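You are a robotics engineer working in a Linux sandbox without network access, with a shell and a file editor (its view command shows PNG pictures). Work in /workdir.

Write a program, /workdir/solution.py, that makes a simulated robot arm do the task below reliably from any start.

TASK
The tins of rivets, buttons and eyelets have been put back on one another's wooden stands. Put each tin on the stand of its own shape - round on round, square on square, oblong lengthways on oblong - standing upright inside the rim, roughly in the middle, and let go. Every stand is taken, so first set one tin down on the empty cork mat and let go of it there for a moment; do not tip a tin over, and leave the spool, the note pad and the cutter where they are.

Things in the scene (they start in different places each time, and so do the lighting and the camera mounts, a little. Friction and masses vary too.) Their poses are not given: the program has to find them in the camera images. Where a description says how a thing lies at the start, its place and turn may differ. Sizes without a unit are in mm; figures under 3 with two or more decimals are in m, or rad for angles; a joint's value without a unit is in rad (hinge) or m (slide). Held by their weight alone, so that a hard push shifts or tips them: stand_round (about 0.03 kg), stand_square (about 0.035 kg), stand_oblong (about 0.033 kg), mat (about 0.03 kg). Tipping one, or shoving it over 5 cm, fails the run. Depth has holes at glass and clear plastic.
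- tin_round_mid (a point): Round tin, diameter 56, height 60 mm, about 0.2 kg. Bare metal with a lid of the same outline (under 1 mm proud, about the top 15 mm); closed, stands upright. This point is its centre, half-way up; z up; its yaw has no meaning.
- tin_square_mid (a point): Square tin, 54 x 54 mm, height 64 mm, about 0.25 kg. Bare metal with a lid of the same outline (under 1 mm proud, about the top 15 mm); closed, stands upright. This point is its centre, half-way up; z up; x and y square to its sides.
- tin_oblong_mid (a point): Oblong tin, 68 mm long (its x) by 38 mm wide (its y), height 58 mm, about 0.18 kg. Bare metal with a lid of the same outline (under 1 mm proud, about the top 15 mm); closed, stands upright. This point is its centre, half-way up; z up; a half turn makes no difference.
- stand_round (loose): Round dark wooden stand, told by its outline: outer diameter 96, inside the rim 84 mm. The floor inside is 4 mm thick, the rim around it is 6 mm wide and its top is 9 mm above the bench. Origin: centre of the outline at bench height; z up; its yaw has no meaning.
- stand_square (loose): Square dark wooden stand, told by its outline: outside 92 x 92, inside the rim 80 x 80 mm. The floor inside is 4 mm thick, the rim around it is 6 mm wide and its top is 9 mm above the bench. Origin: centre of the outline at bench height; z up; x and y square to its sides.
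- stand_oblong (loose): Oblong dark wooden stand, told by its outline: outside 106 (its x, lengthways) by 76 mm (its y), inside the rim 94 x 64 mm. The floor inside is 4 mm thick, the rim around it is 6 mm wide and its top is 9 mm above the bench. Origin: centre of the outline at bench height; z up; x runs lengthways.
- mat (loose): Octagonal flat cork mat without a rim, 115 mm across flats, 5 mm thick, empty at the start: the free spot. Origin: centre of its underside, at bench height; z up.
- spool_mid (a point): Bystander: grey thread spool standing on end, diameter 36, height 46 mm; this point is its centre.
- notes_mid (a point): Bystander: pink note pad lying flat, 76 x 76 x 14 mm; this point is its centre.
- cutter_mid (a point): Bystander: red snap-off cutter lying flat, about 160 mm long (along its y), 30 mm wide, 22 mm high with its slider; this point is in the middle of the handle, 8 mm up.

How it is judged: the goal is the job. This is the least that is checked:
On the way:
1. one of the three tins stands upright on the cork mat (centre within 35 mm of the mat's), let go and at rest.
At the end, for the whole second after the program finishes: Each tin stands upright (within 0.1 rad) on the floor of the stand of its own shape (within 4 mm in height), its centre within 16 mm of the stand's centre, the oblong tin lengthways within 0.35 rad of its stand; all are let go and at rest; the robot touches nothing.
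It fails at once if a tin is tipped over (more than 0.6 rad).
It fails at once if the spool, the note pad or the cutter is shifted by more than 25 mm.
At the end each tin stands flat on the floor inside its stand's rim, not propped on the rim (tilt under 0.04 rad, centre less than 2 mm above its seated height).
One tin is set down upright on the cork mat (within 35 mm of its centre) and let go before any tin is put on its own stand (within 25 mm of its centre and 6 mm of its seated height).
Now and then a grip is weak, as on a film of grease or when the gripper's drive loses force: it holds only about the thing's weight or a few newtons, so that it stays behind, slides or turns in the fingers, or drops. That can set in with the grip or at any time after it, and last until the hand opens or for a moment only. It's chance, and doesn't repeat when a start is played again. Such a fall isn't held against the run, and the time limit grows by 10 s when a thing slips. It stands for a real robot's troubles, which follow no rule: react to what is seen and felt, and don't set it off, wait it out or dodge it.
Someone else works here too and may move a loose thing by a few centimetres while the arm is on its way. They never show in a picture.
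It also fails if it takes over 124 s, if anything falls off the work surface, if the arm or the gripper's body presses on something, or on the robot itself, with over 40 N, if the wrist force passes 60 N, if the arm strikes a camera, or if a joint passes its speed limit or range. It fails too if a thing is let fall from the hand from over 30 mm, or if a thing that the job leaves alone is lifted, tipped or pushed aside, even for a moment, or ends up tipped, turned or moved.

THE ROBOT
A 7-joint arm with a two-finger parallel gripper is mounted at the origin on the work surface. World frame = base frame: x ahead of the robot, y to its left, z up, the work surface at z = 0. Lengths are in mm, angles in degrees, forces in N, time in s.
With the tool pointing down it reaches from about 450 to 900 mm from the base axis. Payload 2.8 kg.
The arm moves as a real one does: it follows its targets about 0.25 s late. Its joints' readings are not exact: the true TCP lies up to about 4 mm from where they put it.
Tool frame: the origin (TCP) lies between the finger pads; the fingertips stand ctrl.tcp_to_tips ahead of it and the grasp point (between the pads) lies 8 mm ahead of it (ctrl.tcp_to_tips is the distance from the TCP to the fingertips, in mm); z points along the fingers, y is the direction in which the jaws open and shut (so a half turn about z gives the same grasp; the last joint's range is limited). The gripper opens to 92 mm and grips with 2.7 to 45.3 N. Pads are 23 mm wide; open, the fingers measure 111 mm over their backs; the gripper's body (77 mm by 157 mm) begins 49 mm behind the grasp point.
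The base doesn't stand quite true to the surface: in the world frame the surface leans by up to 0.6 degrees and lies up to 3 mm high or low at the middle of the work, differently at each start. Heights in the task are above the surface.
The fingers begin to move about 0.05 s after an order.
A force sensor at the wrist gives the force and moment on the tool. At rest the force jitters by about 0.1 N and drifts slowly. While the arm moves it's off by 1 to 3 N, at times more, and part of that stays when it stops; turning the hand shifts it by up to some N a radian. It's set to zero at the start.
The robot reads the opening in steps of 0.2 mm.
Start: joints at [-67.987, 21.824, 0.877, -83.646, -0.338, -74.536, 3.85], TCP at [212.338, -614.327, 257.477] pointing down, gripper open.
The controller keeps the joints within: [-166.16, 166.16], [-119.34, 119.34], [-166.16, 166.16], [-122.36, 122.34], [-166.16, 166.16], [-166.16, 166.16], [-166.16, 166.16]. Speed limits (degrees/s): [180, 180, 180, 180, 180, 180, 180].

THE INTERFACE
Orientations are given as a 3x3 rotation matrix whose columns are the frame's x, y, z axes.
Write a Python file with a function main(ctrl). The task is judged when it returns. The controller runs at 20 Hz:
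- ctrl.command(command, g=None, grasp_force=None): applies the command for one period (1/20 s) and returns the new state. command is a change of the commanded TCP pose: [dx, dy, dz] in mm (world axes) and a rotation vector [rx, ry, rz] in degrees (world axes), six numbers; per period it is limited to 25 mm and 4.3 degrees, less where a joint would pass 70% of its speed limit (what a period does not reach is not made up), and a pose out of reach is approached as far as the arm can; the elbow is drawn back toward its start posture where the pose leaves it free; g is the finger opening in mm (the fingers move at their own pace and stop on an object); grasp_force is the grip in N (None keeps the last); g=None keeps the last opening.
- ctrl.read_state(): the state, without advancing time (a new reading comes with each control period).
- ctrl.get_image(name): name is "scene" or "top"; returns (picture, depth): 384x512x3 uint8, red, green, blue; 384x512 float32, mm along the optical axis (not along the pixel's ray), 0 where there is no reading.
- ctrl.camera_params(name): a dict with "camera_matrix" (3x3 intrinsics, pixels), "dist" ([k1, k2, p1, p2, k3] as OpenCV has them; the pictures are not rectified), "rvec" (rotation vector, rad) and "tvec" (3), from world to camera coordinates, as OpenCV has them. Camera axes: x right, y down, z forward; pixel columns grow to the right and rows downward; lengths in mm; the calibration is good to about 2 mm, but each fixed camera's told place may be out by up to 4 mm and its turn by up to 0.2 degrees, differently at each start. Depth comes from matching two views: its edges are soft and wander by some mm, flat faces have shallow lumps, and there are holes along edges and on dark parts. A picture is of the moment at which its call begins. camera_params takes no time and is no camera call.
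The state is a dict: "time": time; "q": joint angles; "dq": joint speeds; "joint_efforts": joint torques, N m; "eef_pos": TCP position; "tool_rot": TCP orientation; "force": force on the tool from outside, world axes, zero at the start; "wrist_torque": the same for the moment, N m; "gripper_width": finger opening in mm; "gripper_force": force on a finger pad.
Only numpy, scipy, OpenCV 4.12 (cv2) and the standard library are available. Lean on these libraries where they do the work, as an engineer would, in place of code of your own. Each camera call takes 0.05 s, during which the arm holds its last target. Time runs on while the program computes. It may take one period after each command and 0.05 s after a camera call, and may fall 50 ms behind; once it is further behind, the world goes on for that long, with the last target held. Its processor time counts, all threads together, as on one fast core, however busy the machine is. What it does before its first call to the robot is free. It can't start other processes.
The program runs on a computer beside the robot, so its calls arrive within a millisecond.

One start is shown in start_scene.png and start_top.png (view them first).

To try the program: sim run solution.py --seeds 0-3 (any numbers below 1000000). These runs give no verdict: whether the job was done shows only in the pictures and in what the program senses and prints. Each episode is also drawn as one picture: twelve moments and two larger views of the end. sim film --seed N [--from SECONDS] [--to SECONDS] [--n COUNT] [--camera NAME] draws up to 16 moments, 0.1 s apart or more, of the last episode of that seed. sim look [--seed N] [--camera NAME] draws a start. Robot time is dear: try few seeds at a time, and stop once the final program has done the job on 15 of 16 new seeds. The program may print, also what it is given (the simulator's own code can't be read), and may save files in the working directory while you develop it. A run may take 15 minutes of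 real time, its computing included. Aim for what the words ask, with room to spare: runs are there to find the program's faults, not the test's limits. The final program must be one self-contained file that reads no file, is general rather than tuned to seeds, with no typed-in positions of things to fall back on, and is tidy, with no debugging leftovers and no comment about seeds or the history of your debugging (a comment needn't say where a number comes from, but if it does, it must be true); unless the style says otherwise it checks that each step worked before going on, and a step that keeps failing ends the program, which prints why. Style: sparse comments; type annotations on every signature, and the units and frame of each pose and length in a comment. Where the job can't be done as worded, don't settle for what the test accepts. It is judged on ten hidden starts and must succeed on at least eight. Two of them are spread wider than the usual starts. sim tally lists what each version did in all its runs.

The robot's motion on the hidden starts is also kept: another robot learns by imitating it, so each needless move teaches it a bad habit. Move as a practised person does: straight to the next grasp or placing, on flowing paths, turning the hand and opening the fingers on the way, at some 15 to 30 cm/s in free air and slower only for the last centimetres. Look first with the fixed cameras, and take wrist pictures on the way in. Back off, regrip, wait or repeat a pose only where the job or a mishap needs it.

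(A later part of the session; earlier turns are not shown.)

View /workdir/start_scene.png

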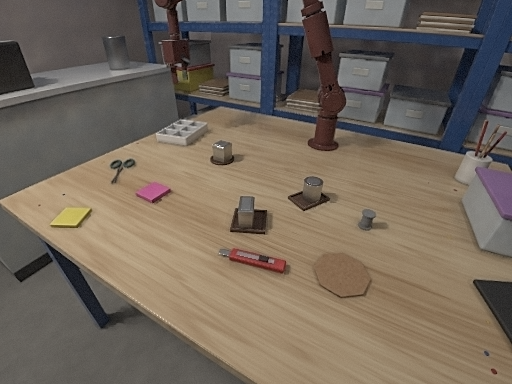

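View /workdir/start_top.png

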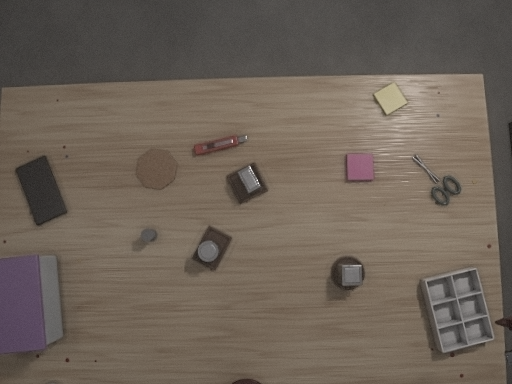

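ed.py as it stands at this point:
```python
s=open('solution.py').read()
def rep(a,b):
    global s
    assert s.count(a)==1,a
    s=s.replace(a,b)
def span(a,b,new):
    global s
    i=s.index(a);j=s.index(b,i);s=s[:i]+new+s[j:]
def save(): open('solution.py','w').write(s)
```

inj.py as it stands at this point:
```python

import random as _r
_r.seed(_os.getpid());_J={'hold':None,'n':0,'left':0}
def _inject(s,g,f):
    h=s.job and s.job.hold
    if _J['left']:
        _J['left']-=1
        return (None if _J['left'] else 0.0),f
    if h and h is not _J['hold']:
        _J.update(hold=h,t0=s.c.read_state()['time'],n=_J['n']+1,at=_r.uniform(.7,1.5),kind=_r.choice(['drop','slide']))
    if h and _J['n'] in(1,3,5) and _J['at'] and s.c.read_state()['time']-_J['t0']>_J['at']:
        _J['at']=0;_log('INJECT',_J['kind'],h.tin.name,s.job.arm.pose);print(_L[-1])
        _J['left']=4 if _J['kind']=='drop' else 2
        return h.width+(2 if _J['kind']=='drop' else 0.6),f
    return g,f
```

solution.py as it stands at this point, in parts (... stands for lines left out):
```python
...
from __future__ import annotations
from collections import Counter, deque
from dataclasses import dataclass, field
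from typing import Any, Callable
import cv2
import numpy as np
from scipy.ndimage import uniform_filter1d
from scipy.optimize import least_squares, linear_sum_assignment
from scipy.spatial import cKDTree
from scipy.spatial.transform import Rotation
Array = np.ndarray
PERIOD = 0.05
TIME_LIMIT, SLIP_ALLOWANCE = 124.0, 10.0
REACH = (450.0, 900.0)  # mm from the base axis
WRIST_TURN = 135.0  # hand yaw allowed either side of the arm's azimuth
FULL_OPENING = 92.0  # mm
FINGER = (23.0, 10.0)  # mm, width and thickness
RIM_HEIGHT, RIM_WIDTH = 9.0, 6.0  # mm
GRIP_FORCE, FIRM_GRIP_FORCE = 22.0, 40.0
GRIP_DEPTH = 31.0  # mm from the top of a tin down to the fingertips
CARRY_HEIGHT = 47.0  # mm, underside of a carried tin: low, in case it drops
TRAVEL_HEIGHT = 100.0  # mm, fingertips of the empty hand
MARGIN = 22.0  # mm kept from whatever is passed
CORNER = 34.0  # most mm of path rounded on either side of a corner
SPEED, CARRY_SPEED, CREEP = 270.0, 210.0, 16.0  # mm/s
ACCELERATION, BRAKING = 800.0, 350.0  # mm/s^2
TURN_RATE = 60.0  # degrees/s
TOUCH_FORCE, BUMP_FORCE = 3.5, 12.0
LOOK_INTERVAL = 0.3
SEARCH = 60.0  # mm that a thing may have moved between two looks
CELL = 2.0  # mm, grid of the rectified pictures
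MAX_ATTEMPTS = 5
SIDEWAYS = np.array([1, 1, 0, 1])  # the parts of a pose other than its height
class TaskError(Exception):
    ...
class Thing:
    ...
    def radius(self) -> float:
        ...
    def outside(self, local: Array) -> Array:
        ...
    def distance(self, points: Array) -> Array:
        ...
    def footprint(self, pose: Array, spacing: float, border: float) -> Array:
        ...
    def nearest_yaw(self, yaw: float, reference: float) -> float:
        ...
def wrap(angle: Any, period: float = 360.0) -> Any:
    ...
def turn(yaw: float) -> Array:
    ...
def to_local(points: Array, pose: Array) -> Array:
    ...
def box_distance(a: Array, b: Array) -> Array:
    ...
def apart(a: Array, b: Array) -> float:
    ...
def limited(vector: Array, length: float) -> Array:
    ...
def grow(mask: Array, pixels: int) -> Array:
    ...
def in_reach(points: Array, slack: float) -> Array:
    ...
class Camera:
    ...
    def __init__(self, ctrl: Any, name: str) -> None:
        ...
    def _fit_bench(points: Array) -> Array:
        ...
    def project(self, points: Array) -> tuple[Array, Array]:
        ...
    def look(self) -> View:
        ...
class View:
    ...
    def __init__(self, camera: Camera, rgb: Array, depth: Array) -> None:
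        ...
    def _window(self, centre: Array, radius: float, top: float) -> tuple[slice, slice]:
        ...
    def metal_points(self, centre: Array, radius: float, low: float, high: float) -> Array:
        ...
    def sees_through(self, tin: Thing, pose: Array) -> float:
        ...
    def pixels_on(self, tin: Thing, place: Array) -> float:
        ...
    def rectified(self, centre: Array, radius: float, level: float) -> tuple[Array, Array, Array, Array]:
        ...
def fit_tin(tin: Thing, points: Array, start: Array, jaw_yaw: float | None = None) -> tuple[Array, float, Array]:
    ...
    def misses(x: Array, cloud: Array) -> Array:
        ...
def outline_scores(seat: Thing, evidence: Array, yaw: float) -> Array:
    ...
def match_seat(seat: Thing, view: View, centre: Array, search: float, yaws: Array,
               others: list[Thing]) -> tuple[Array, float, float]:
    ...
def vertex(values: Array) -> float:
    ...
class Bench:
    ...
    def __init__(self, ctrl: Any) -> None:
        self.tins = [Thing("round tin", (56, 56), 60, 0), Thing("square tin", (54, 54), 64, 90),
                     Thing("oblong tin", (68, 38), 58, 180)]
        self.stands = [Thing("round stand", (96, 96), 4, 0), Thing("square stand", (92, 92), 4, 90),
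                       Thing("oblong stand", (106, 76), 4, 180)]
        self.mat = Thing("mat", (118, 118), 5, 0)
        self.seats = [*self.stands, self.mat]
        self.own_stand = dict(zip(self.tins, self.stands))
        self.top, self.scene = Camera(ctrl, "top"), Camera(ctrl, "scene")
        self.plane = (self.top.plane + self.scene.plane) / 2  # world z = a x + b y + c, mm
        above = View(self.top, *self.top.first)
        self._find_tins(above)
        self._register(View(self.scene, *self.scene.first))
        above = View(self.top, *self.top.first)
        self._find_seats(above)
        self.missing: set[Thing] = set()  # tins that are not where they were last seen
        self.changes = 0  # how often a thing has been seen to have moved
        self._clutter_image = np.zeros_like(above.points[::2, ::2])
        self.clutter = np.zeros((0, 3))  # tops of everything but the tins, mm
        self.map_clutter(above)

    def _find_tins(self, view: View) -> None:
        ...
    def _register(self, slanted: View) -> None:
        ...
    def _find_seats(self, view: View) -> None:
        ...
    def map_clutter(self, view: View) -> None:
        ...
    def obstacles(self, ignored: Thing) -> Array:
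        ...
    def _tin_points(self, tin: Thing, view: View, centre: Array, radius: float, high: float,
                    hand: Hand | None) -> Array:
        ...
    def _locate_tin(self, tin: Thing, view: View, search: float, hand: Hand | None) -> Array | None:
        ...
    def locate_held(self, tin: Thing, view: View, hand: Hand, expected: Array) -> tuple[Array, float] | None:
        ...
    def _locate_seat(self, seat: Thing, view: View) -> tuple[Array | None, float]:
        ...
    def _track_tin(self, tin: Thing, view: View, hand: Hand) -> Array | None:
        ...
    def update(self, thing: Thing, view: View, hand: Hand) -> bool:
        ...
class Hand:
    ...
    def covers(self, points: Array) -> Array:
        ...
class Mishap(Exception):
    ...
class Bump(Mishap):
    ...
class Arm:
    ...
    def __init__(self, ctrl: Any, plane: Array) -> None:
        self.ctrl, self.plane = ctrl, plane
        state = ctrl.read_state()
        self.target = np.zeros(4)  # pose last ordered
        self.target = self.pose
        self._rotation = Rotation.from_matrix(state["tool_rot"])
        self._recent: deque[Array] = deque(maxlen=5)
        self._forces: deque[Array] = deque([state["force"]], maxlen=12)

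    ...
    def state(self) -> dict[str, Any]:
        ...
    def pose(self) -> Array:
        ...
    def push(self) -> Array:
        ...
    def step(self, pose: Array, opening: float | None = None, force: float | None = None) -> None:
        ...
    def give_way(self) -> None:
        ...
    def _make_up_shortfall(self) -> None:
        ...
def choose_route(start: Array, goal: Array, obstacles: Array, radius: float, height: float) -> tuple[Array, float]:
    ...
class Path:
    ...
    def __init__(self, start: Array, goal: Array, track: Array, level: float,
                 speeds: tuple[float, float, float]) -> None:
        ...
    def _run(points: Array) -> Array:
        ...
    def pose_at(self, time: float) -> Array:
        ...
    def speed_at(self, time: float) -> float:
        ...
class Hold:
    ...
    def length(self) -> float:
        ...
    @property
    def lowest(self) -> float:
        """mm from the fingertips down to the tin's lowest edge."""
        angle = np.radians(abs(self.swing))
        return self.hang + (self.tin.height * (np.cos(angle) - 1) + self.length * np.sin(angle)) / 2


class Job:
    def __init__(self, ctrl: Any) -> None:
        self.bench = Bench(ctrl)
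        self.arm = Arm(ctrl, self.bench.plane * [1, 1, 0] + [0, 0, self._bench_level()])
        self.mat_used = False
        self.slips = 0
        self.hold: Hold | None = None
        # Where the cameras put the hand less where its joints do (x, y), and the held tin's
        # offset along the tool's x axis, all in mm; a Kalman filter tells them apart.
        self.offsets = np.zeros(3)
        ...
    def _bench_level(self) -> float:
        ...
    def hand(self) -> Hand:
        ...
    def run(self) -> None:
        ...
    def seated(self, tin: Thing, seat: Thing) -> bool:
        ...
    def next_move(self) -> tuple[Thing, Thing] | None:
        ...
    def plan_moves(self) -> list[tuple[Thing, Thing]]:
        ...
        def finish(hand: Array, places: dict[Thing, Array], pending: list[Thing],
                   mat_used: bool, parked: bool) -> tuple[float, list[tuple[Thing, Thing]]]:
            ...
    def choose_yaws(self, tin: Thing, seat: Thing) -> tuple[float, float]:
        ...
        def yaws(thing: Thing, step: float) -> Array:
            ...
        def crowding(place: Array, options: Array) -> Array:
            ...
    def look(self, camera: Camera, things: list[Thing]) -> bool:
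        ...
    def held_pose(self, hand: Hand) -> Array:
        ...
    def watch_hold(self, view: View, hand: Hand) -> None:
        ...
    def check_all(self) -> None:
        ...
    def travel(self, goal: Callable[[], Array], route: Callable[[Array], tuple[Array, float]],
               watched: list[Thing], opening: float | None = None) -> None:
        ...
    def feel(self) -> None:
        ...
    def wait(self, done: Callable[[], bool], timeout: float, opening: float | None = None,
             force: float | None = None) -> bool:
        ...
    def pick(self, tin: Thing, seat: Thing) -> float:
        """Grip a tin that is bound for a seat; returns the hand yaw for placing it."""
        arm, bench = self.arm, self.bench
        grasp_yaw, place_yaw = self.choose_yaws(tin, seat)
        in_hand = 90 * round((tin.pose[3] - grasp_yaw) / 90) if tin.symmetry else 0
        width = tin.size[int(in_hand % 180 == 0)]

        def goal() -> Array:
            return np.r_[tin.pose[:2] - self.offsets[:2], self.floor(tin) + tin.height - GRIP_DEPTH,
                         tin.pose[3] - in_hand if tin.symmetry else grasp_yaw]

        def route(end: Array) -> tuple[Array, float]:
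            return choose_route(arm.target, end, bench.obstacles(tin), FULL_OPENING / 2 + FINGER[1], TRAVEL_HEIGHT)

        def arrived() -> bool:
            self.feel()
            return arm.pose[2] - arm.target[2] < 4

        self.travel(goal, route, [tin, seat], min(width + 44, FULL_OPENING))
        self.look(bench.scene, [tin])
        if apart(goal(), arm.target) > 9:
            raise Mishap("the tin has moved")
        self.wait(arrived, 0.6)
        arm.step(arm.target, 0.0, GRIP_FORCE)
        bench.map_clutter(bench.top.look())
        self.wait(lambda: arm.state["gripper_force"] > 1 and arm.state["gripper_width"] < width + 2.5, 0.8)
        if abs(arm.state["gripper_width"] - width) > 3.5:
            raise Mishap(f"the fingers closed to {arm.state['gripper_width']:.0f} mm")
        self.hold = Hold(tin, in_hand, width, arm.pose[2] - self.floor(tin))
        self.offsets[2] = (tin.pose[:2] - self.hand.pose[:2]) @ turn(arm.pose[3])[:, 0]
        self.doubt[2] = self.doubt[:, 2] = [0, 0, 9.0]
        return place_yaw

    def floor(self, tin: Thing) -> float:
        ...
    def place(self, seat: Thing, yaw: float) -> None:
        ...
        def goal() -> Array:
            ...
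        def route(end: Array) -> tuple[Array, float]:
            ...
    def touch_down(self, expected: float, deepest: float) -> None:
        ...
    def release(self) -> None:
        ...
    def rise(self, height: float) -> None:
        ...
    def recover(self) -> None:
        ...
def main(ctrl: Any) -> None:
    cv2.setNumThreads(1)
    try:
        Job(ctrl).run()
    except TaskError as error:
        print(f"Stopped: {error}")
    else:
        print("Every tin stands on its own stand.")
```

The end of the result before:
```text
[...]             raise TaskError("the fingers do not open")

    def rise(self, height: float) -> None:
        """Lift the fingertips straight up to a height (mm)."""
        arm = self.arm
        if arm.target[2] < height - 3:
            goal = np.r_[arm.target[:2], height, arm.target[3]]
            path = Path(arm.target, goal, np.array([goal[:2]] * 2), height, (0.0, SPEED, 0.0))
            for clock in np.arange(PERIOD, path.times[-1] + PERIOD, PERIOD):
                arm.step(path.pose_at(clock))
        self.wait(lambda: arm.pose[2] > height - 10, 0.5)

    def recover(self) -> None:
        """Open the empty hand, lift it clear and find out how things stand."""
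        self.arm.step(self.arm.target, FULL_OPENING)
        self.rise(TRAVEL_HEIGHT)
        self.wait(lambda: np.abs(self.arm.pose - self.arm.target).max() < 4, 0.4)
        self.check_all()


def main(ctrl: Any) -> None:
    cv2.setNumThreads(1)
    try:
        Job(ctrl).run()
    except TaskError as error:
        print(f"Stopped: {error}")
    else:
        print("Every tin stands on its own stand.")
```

```bash
cd /workdir; python3 - <<'E'
from ed import *
rep('''        self.target = np.zeros(4)  # pose last ordered
        self.target = self.pose
''','''        self.target = np.zeros(4)  # pose last ordered; the yaw that is read is unwrapped about it
        self.target += self.pose
''')
rep('''Thing("mat", (118, 118), 5, 0)''','''Thing("mat", (118, 118), 5, 0)  # the octagon, taken as a disc''')
rep('''class Job:
''','''class Job:
    """Picks and places tins until each is seen on its own stand."""

''')
rep('''    try:
        Job(ctrl).run()
''','''    try:
        job = Job(ctrl)
        job.run()
''')
rep('''        print("Every tin stands on its own stand.")
''','''        print("Done: " + ", ".join(f"{tin.name} {apart(tin.pose, stand.pose):.0f} mm off centre"
                                   for tin, stand in job.bench.own_stand.items()))
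''')
save()
E
sed -i "s/if _J\['kind'\]=='drop' else 2/if _J['kind']=='drop' else 1/; s/else 0.6)/else 1.6)/; s/_r.choice(\['drop','slide'\])/'drop' if _J['n']==2 else 'slide'/; s/in(1,3,5)/in(1,2,3,5)/" inj.py
rm runs/*; cat solution.py dbg_tail.py inj.py > dbgi.py; sim run dbgi.py --seeds 21-23 | grep -v -e printed
```

```text
seed 21: ran (21.22 s, 0.57 s of it while the program computed)
  peaks (forces smoothed over 0.04 s; joint_speed as a share of its limit): {'wrist_N': 12.66, 'joint_speed': 0.33}
    5.92 INJECT slide square tin [ 450.3  -50.    82.2 -114.3]
    6.12   held [ 436.7  -77.8   81.8 -114. ] (array([  0.1,   0.5, -20.7,   0. ]), -1.2) None [-2.8  1.  -0.6]
    7.58 placed square tin on mat [ -1.2   0.2   6.5 155.7] offs [-3.2  1.2 -1.4]
    11.43 INJECT slide round tin [ 623.2   47.8   77.7 -113. ]
    11.72   held [ 572.2   66.9   78.6 -112.9] (array([ -1.2,  -0.7, -19.1,   0. ]), 2.0) None [-3.   1.1 -0.8]
    12.88 placed round tin on round stand [  -0.3    1.2    5.7 -107.1] offs [-3.2  1.1  0.1]
    17.07 INJECT drop oblong tin [617.2 139.8  77.   -5.9]
    17.32   held [633.5 101.7  78.    0.2] (array([ -3.3,  -2.6, -41.9,   0. ]), -2.2) None [-3.3  1.1  0.5]
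    oblong tin to oblong stand: the tin slipped out of the fingers
    Stopped: the oblong tin is not to be seen standing upright
    final [[-0.2, 1.8, 0], [-161.7, -458.7, -2.0], [-23.6, 42.0, -10.2]]
    log 16572_14446
seed 22: ran (43.91 s, 0.66 s of it while the program computed)
  peaks (forces smoothed over 0.04 s; joint_speed as a share of its limit): {'wrist_N': 9.84, 'joint_speed': 0.27}
    5.08 INJECT slide oblong tin [ 542.7 -143.9   80.5   20.2]
    5.38   held [543.  -92.7  80.6  19.8] (array([ -0.3,  -0.4, -20.7,   0. ]), -2.6) None [-0.5  1.4  1.3]
    7.97 placed oblong tin on mat [ 0.9 -0.8  5.9 19.1] offs [-0.4  1.1  0.8]
    11.78 INJECT slide square tin [ 611.6 -142.1   88.     8.7]
    11.93   held [ 602.6 -161.2   88.8   10.3] (array([ 0.1, -0.5, -9.1,  0. ]), -1.4) None [-0.7  0.7  0.7]
    12.22   held [ 578.8 -216.3   88.3   14.8] (array([ -0.9,  -0.6, -13.4,   0. ]), -2.5) None [-0.7  0.6  0.7]
    13.57 placed square tin on square stand [ 1.2 -0.4  5.2 -0.4] offs [-0.8  0.7 -0.3]
    17.43 INJECT drop round tin [494.9  76.   79.7  19.2]
    17.62   held [515.   59.   82.9  19.2] (array([ -2.1,  -0.1, -40.2,   0. ]), -1.4) None [-0.9  1.   2. ]
    round tin to round stand: the tin slipped out of the fingers
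    18.52   see scene round tin True [530.6  49.1   6.6  19.2] [-23.3  24.2   6.6   0. ] None
    round tin to round stand: the fingers closed to 60 mm
    round tin to round stand: the fingers closed to 60 mm
    round tin to round stand: the fingers closed to 60 mm
    30.68   held [526.2  47.   35.4  19. ] (array([ 0.8, -0.6, 10.6,  0. ]), -5.0) None [-0.9  1.   1.1]
    32.88 placed round tin on round stand [ 1.3 -1.   5.6 25.1] offs [-0.8  1.   1.4]
    36.68 INJECT slide oblong tin [593.8 168.   80.3  10. ]
    oblong tin to oblong stand: the tin slipped out of the fingers
    37.63   see top oblong tin True [538.9 126.   -0.  -10. ] [-14.9 -16.8  -0.  -17.4] None
    41.48 placed oblong tin on oblong stand [  -0.6   -1.8    4.8 -180.1] offs [-2.1 -0.1  0.1]
    Done: round tin 2 mm off centre, square tin 2 mm off centre, oblong tin 2 mm off centre
    final [[1.6, -1.1, 0], [2.2, 0.2, -1.9], [-0.6, -2.0, 0.8]]
    log 16615_14447
seed 23: ran (29.82 s, 0.47 s of it while the program computed)
  peaks (forces smoothed over 0.04 s; joint_speed as a share of its limit): {'wrist_N': 17.68, 'joint_speed': 0.28}; upsets: ['mat was moved 27 mm at 2.1 s']
    2.33   see scene mat True [ 659.6 -174.2    0.     0. ] [22.3 17.   0.   0. ] None
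    4.53 INJECT slide round tin [ 577.3 -222.8   79.6  -70.9]
    4.83   held [ 618.2 -198.3   79.3  -70.8] (array([ -1.1,  -0.1, -22.8,   0. ]), 0.9) None [-2.9 -0.7 -0.6]
    6.08 placed round tin on mat [ -1.5  -2.8   6.  -71.1] offs [-3.3 -0.9 -1. ]
    10.83 INJECT slide oblong tin [492.   32.   77.9 -14.7]
    11.13   held [482.7 -21.   77.9 -13.5] (array([ -1.2,   0.4, -14.7,   0. ]), -1.4) None [-3.5 -0.6  0.7]
    13.33 placed oblong tin on oblong stand [  0.8  -1.4   5.2 179.2] offs [-3.5  0.1  0.4]
    16.93 INJECT drop square tin [577.9  37.9  82.2  40.3]
    17.33   held [549.1 104.7  83.8  53.3] (array([  8.6, -25. , -47.5,   0. ]), -1.3) None [-3.8  0.2  1.9]
    square tin to square stand: the tin slipped out of the fingers
    18.03   see top square tin True [557.9  83.5   0.7  46.8] [ 16.2 -40.6   0.7  -6.5] None
    23.38 placed round tin on round stand [-0.3 -4.2  4.7 72.7] offs [-3.8  0.1  0.6]
    26.58 INJECT slide square tin [525.4 176.3  83.3  65.8]
    square tin to square stand: the tin slipped out of the fingers
    27.73   see scene square tin True [499.6 231.4   4.5  62.6] [-9.4 19.5  4.5 -4.8] None
    Done: round tin 4 mm off centre, square tin 4 mm off centre, oblong tin 2 mm off centre
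    final [[0.5, -3.5, 0], [-3.7, 1.9, -10.5], [1.3, -1.3, -0.5]]
    log 16590_14450
seed 21 drawn, picture: /workdir/pics/film_32_21.png
seed 22 drawn, picture: /workdir/pics/film_32_22.png
seed 23 drawn, picture: /workdir/pics/film_32_23.png
3 run
```

```bash
cd /workdir; python3 - <<'E'
from ed import *
rep('''        if abs(arm.state["gripper_width"] - width) > 3.5:
''','''        # A tin that leans on a rim measures wide until it is lifted.
        if not -3.5 < arm.state["gripper_width"] - width < 8:
''')
save()
E
python3 -m pyflakes solution.py 2>/dev/null; sim run solution.py --seeds 100-107 | grep -v printed
```

View /workdir/pics/film_32_21.png

```text
seed 100: ran (25.74 s, 0.29 s of it while the program computed)
  peaks (forces smoothed over 0.04 s; joint_speed as a share of its limit): {'wrist_N': 14.89, 'joint_speed': 0.34}
    Done: round tin 1 mm off centre, square tin 2 mm off centre, oblong tin 0 mm off centre
seed 101: ran (30.13 s, 0.28 s of it while the program computed)
  peaks (forces smoothed over 0.04 s; joint_speed as a share of its limit): {'wrist_N': 7.13, 'joint_speed': 0.24}
    Done: round tin 4 mm off centre, square tin 4 mm off centre, oblong tin 3 mm off centre
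seed 102: ran (28.17 s, 0.32 s of it while the program computed)
  peaks (forces smoothed over 0.04 s; joint_speed as a share of its limit): {'wrist_N': 9.98, 'joint_speed': 0.41}; upsets: ['mat was moved 26 mm at 5.8 s']
    Done: round tin 3 mm off centre, square tin 4 mm off centre, oblong tin 3 mm off centre
seed 103: ran (31.44 s, 0.29 s of it while the program computed)
  peaks (forces smoothed over 0.04 s; joint_speed as a share of its limit): {'wrist_N': 9.28, 'joint_speed': 0.27}; upsets: ['mat was moved 18 mm at 4.9 s']
    square tin to square stand: the tin slipped out of the fingers
    square tin to square stand: the tin slipped out of the fingers
    Done: round tin 2 mm off centre, square tin 1 mm off centre, oblong tin 3 mm off centre
seed 104: ran (28.11 s, 0.31 s of it while the program computed)
  peaks (forces smoothed over 0.04 s; joint_speed as a share of its limit): {'wrist_N': 10.1, 'joint_speed': 0.29}
    Done: round tin 3 mm off centre, square tin 2 mm off centre, oblong tin 1 mm off centre
seed 105: ran (27.61 s, 0.31 s of it while the program computed)
  peaks (forces smoothed over 0.04 s; joint_speed as a share of its limit): {'wrist_N': 8.84, 'joint_speed': 0.25}; upsets: ['mat was moved 29 mm at 4.4 s']
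    Done: round tin 1 mm off centre, square tin 1 mm off centre, oblong tin 1 mm off centre
seed 106: ran (26.82 s, 0.27 s of it while the program computed)
  peaks (forces smoothed over 0.04 s; joint_speed as a share of its limit): {'wrist_N': 10.93, 'joint_speed': 0.16}
    Done: round tin 2 mm off centre, square tin 4 mm off centre, oblong tin 4 mm off centre
seed 107: ran (29.38 s, 0.33 s of it while the program computed)
  peaks (forces smoothed over 0.04 s; joint_speed as a share of its limit): {'wrist_N': 8.56, 'joint_speed': 0.47}
    Done: round tin 2 mm off centre, square tin 1 mm off centre, oblong tin 2 mm off centre
seed 100 drawn, picture: /workdir/pics/film_40_100.png
seed 101 drawn, picture: /workdir/pics/film_40_101.png
seed 102 drawn, picture: /workdir/pics/film_40_102.png
seed 103 drawn, picture: /workdir/pics/film_40_103.png
seed 104 drawn, picture: /workdir/pics/film_40_104.png
seed 105 drawn, picture: /workdir/pics/film_40_105.png
seed 106 drawn, picture: /workdir/pics/film_40_106.png
seed 107 drawn, picture: /workdir/pics/film_40_107.png
8 run
```

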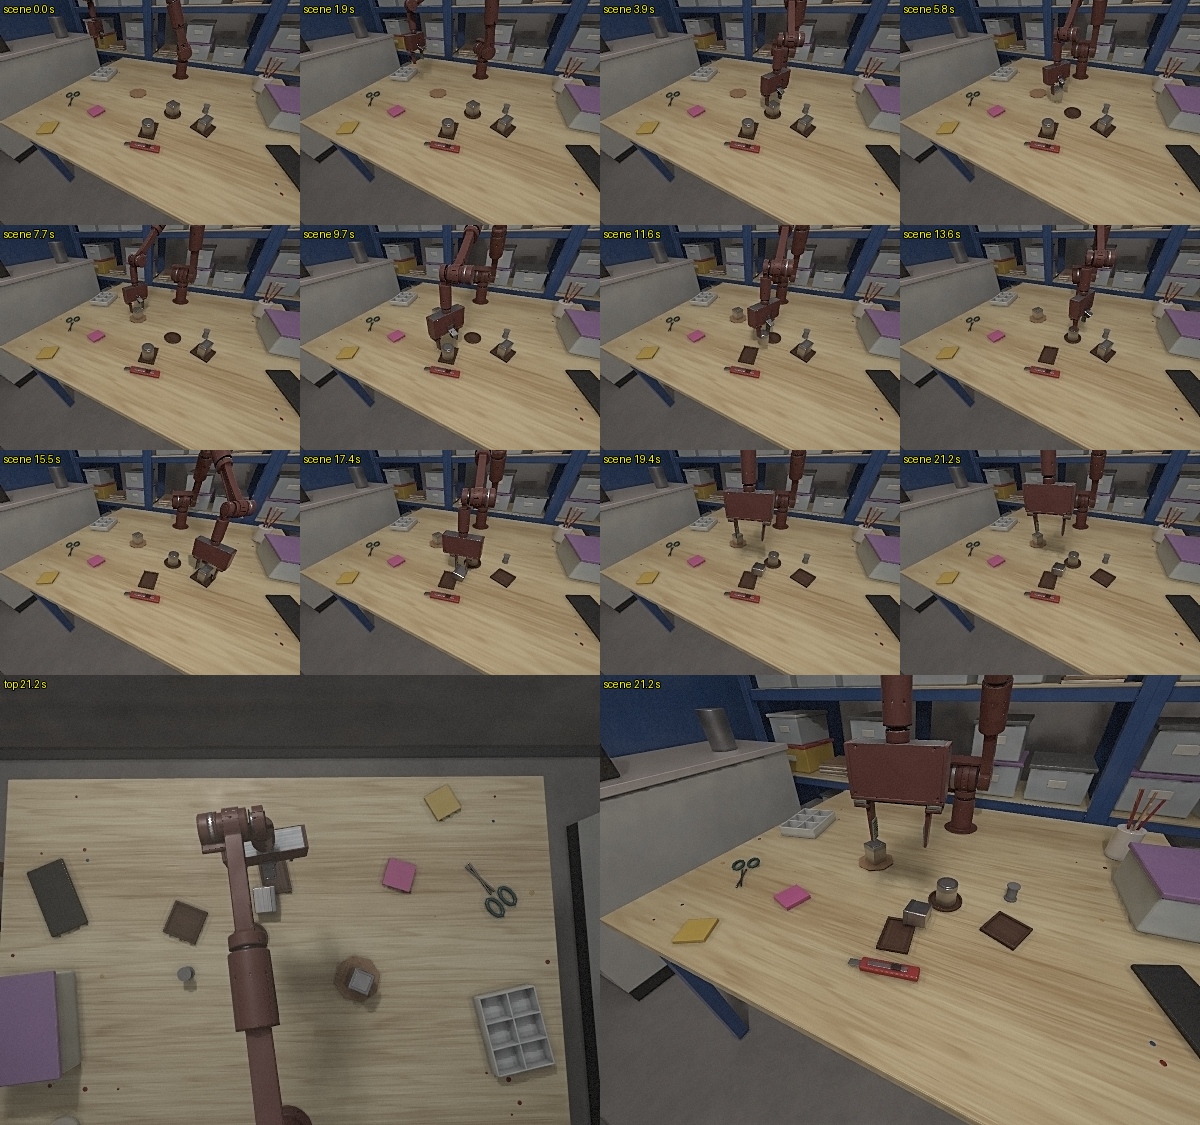

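```bash
cd /workdir; sim run solution.py --seeds 108-115 | grep -v -e printed -e drawn; python3 - <<'E'
import cv2,glob,numpy as np
ims=[cv2.imread(sorted(glob.glob('pics/film_*_%d.png'%s))[-1])[675:,600:][130:350,100:520] for s in range(100,116)]
cv2.imwrite('a.png',cv2.resize(np.vstack([np.hstack(ims[i:i+4]) for i in range(0,16,4)]),None,fx=1.18,fy=1.18,interpolation=cv2.INTER_CUBIC))
E
sim film --seed 103 --from 9 --to 22 --n 16
```

View /workdir/a.png

```text
seed 108: ran (29.57 s, 0.32 s of it while the program computed)
  peaks (forces smoothed over 0.04 s; joint_speed as a share of its limit): {'wrist_N': 9.07, 'joint_speed': 0.27}; upsets: ['mat was moved 27 mm at 5.9 s']
    Done: round tin 1 mm off centre, square tin 3 mm off centre, oblong tin 3 mm off centre
seed 109: ran (28.55 s, 0.3 s of it while the program computed)
  peaks (forces smoothed over 0.04 s; joint_speed as a share of its limit): {'wrist_N': 8.57, 'joint_speed': 0.4}
    round tin to round stand: the tin slipped out of the fingers
    Done: round tin 1 mm off centre, square tin 1 mm off centre, oblong tin 3 mm off centre
seed 110: ran (30.92 s, 0.42 s of it while the program computed)
  peaks (forces smoothed over 0.04 s; joint_speed as a share of its limit): {'wrist_N': 8.44, 'joint_speed': 0.22}
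    Done: round tin 2 mm off centre, square tin 2 mm off centre, oblong tin 3 mm off centre
seed 111: ran (29.99 s, 0.39 s of it while the program computed)
  peaks (forces smoothed over 0.04 s; joint_speed as a share of its limit): {'wrist_N': 11.34, 'joint_speed': 0.26}
    Done: round tin 1 mm off centre, square tin 4 mm off centre, oblong tin 1 mm off centre
seed 112: ran (28.72 s, 0.38 s of it while the program computed)
  peaks (forces smoothed over 0.04 s; joint_speed as a share of its limit): {'wrist_N': 10.05, 'joint_speed': 0.43}
    round tin to round stand: the tin slipped out of the fingers
    Done: round tin 2 mm off centre, square tin 4 mm off centre, oblong tin 4 mm off centre
seed 113: ran (25.25 s, 0.3 s of it while the program computed)
  peaks (forces smoothed over 0.04 s; joint_speed as a share of its limit): {'wrist_N': 13.26, 'joint_speed': 0.36}
    Done: round tin 2 mm off centre, square tin 1 mm off centre, oblong tin 1 mm off centre
seed 114: ran (31.69 s, 0.34 s of it while the program computed)
  peaks (forces smoothed over 0.04 s; joint_speed as a share of its limit): {'wrist_N': 9.17, 'joint_speed': 0.19}
    square tin to square stand: the tin slipped out of the fingers
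    square tin to square stand: the tin slipped out of the fingers
    Done: round tin 1 mm off centre, square tin 0 mm off centre, oblong tin 3 mm off centre
seed 115: ran (27.63 s, 0.28 s of it while the program computed)
  peaks (forces smoothed over 0.04 s; joint_speed as a share of its limit): {'wrist_N': 14.21, 'joint_speed': 0.33}
    oblong tin to mat: the tin slipped out of the fingers
    Done: round tin 1 mm off centre, square tin 1 mm off centre, oblong tin 1 mm off centre
8 run
picture: /workdir/pics/part_0_103.png
```

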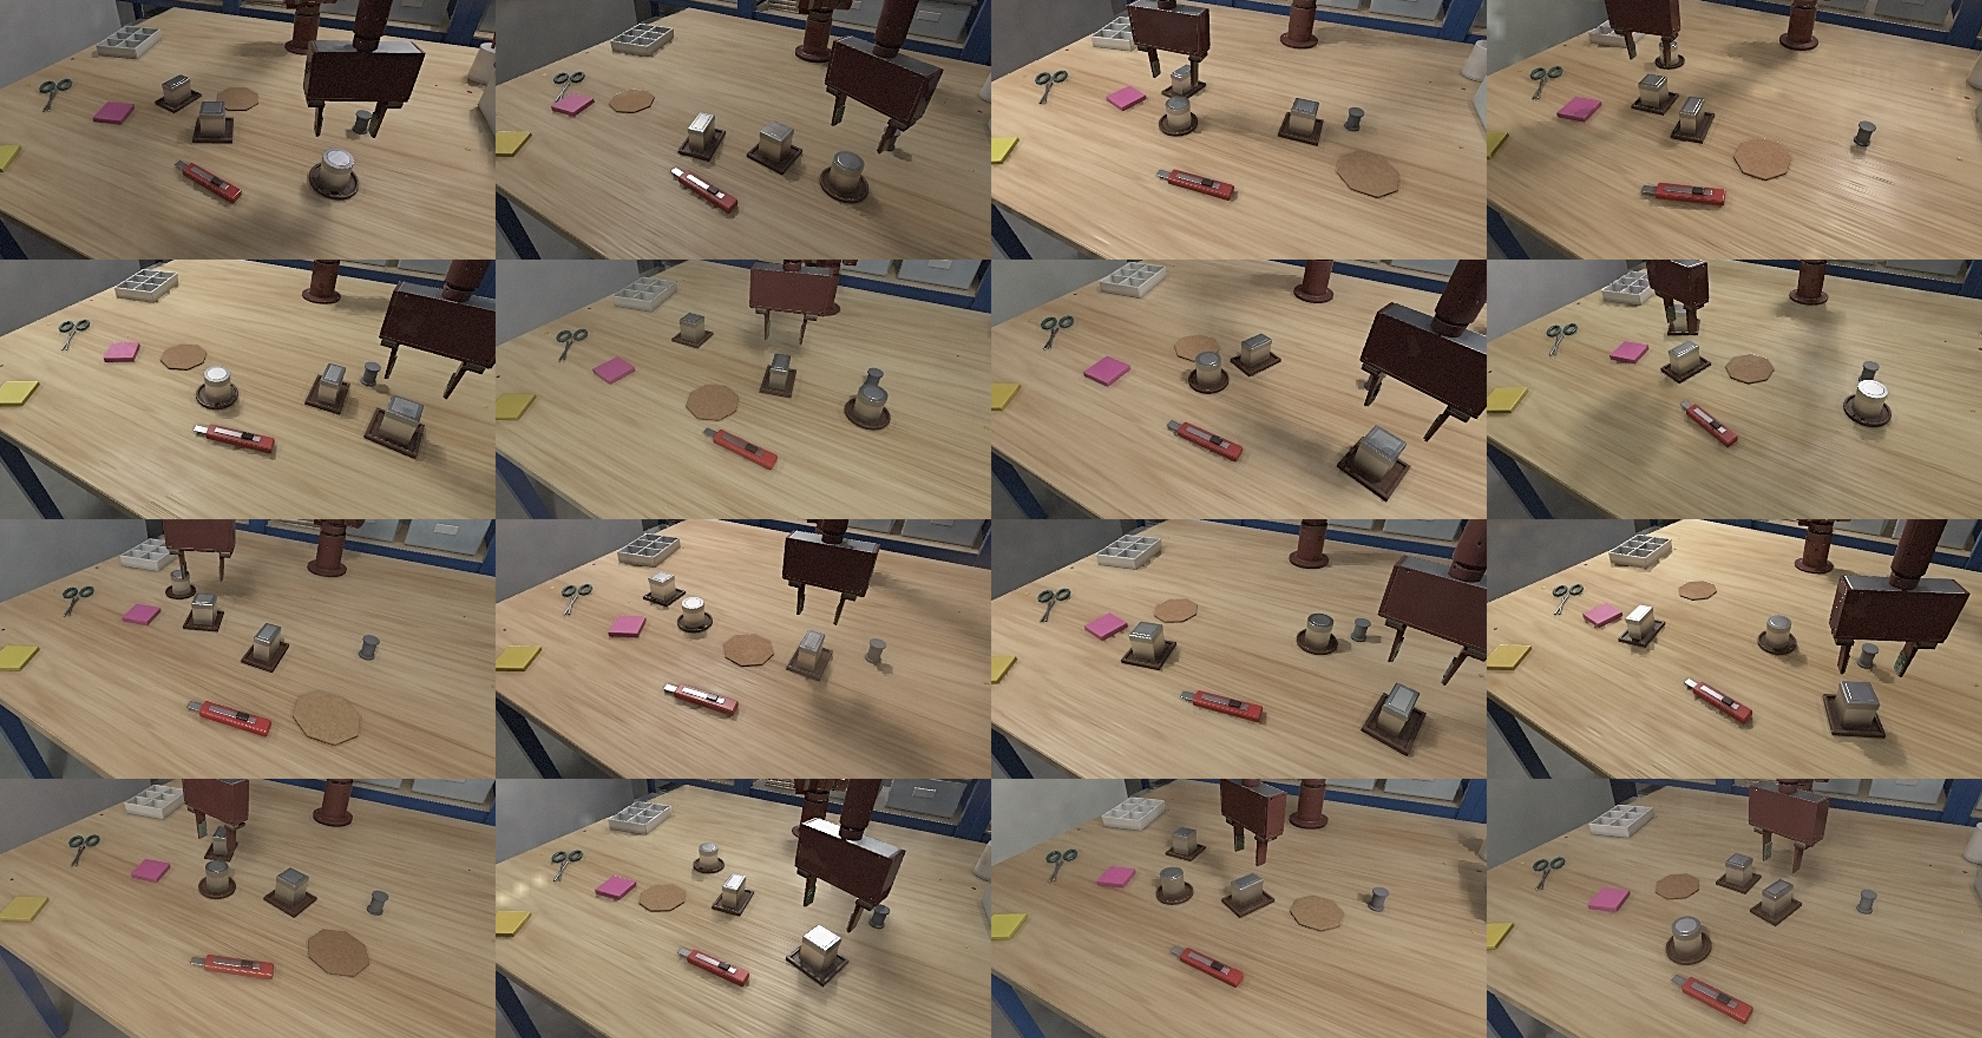

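View /workdir/pics/part_0_103.png

```bash
cd /workdir; sim tally | tail -25; grep -n -i -E "seed|debug|open\(|pickle" solution.py; python3 - <<'E'
import ast
t=ast.parse(open('solution.py').read())
print([f.name for f in ast.walk(t) if isinstance(f,ast.FunctionDef) and (f.returns is None or any(a.annotation is None and a.arg!='self' for a in f.args.args))])
E
mkdir -p dev; mv cap.py probe.p* v*.py t[0-9].py rp.py st.py ed.py inj.py dbg*.py withq.py a.png top.png scene.png data runs dev/; ls
```

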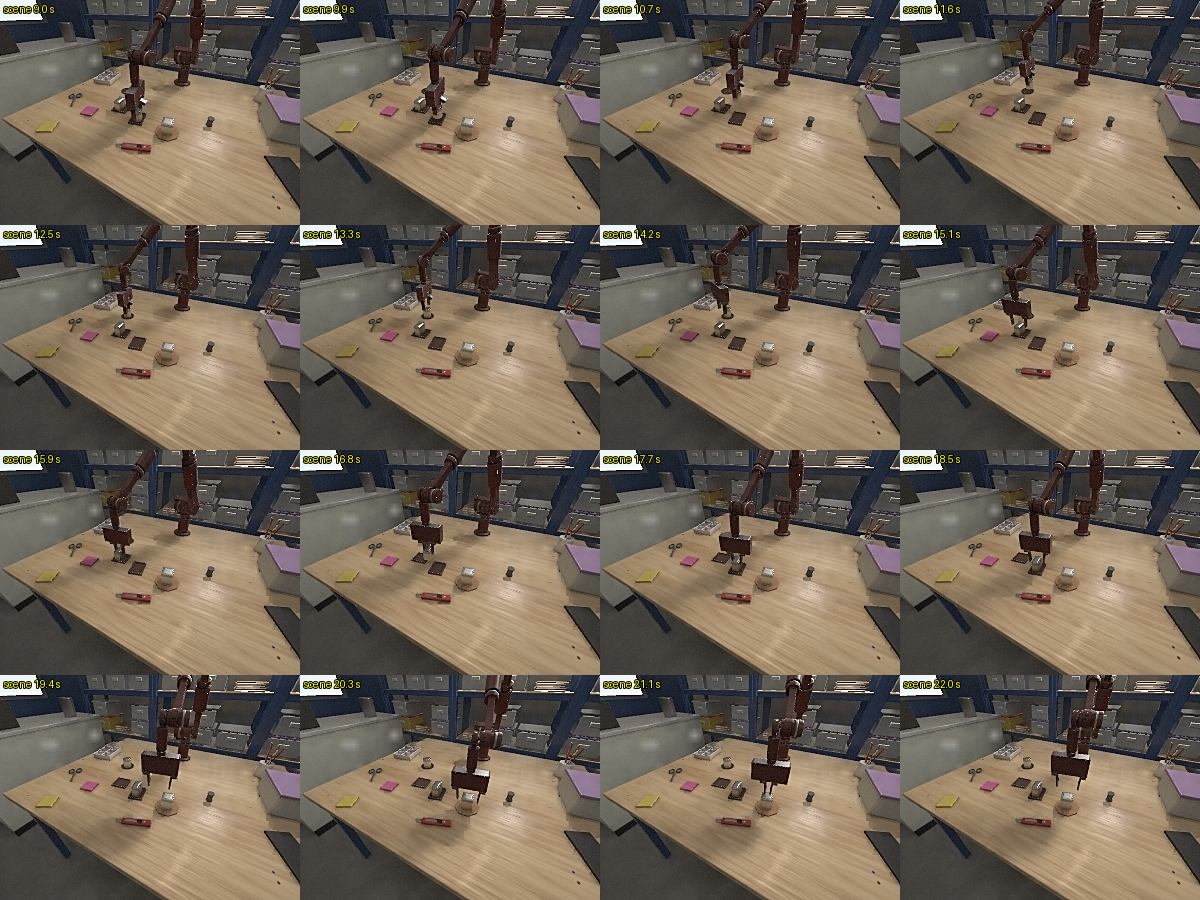

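```text
version 1, cap.py: 4 runs, on seeds 0-3; peak wrist force 0 N, highest fall 0 mm, largest shift of a thing to be left alone 0 mm
version 2, probe.py: 1 runs, on seeds 1; peak wrist force 25 N, highest fall 0 mm, largest shift of a thing to be left alone 0 mm
version 3, dbg.py: 1 runs, on seeds 0; peak wrist force 9 N, highest fall 0 mm, largest shift of a thing to be left alone 0 mm
version 4, dbg.py: 3 runs, on seeds 0,4-5; peak wrist force 15 N, highest fall 41 mm, largest shift of a thing to be left alone 0 mm
version 5, dbg.py: 4 runs, on seeds 4,6-8; peak wrist force 10 N, highest fall 0 mm, largest shift of a thing to be left alone 0 mm
version 6, dbg.py: 8 runs, on seeds 9-16; peak wrist force 12 N, highest fall 0 mm, largest shift of a thing to be left alone 0 mm
version 7, dbgi.py: 4 runs, on seeds 17-20; peak wrist force 14 N, highest fall 42 mm, largest shift of a thing to be left alone 2 mm
version 8, dbgi.py: 4 runs, on seeds 17-20; peak wrist force 23 N, highest fall 35 mm, largest shift of a thing to be left alone 0 mm
version 9, dbgi.py: 3 runs, on seeds 21-23; peak wrist force 18 N, highest fall 34 mm, largest shift of a thing to be left alone 0 mm
version 10, solution.py as it stands: 16 runs, on seeds 100-115; peak wrist force 15 N, highest fall 0 mm, largest shift of a thing to be left alone 0 mm
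[]
dev
pics
solution.py
start_scene.png
start_top.png
```

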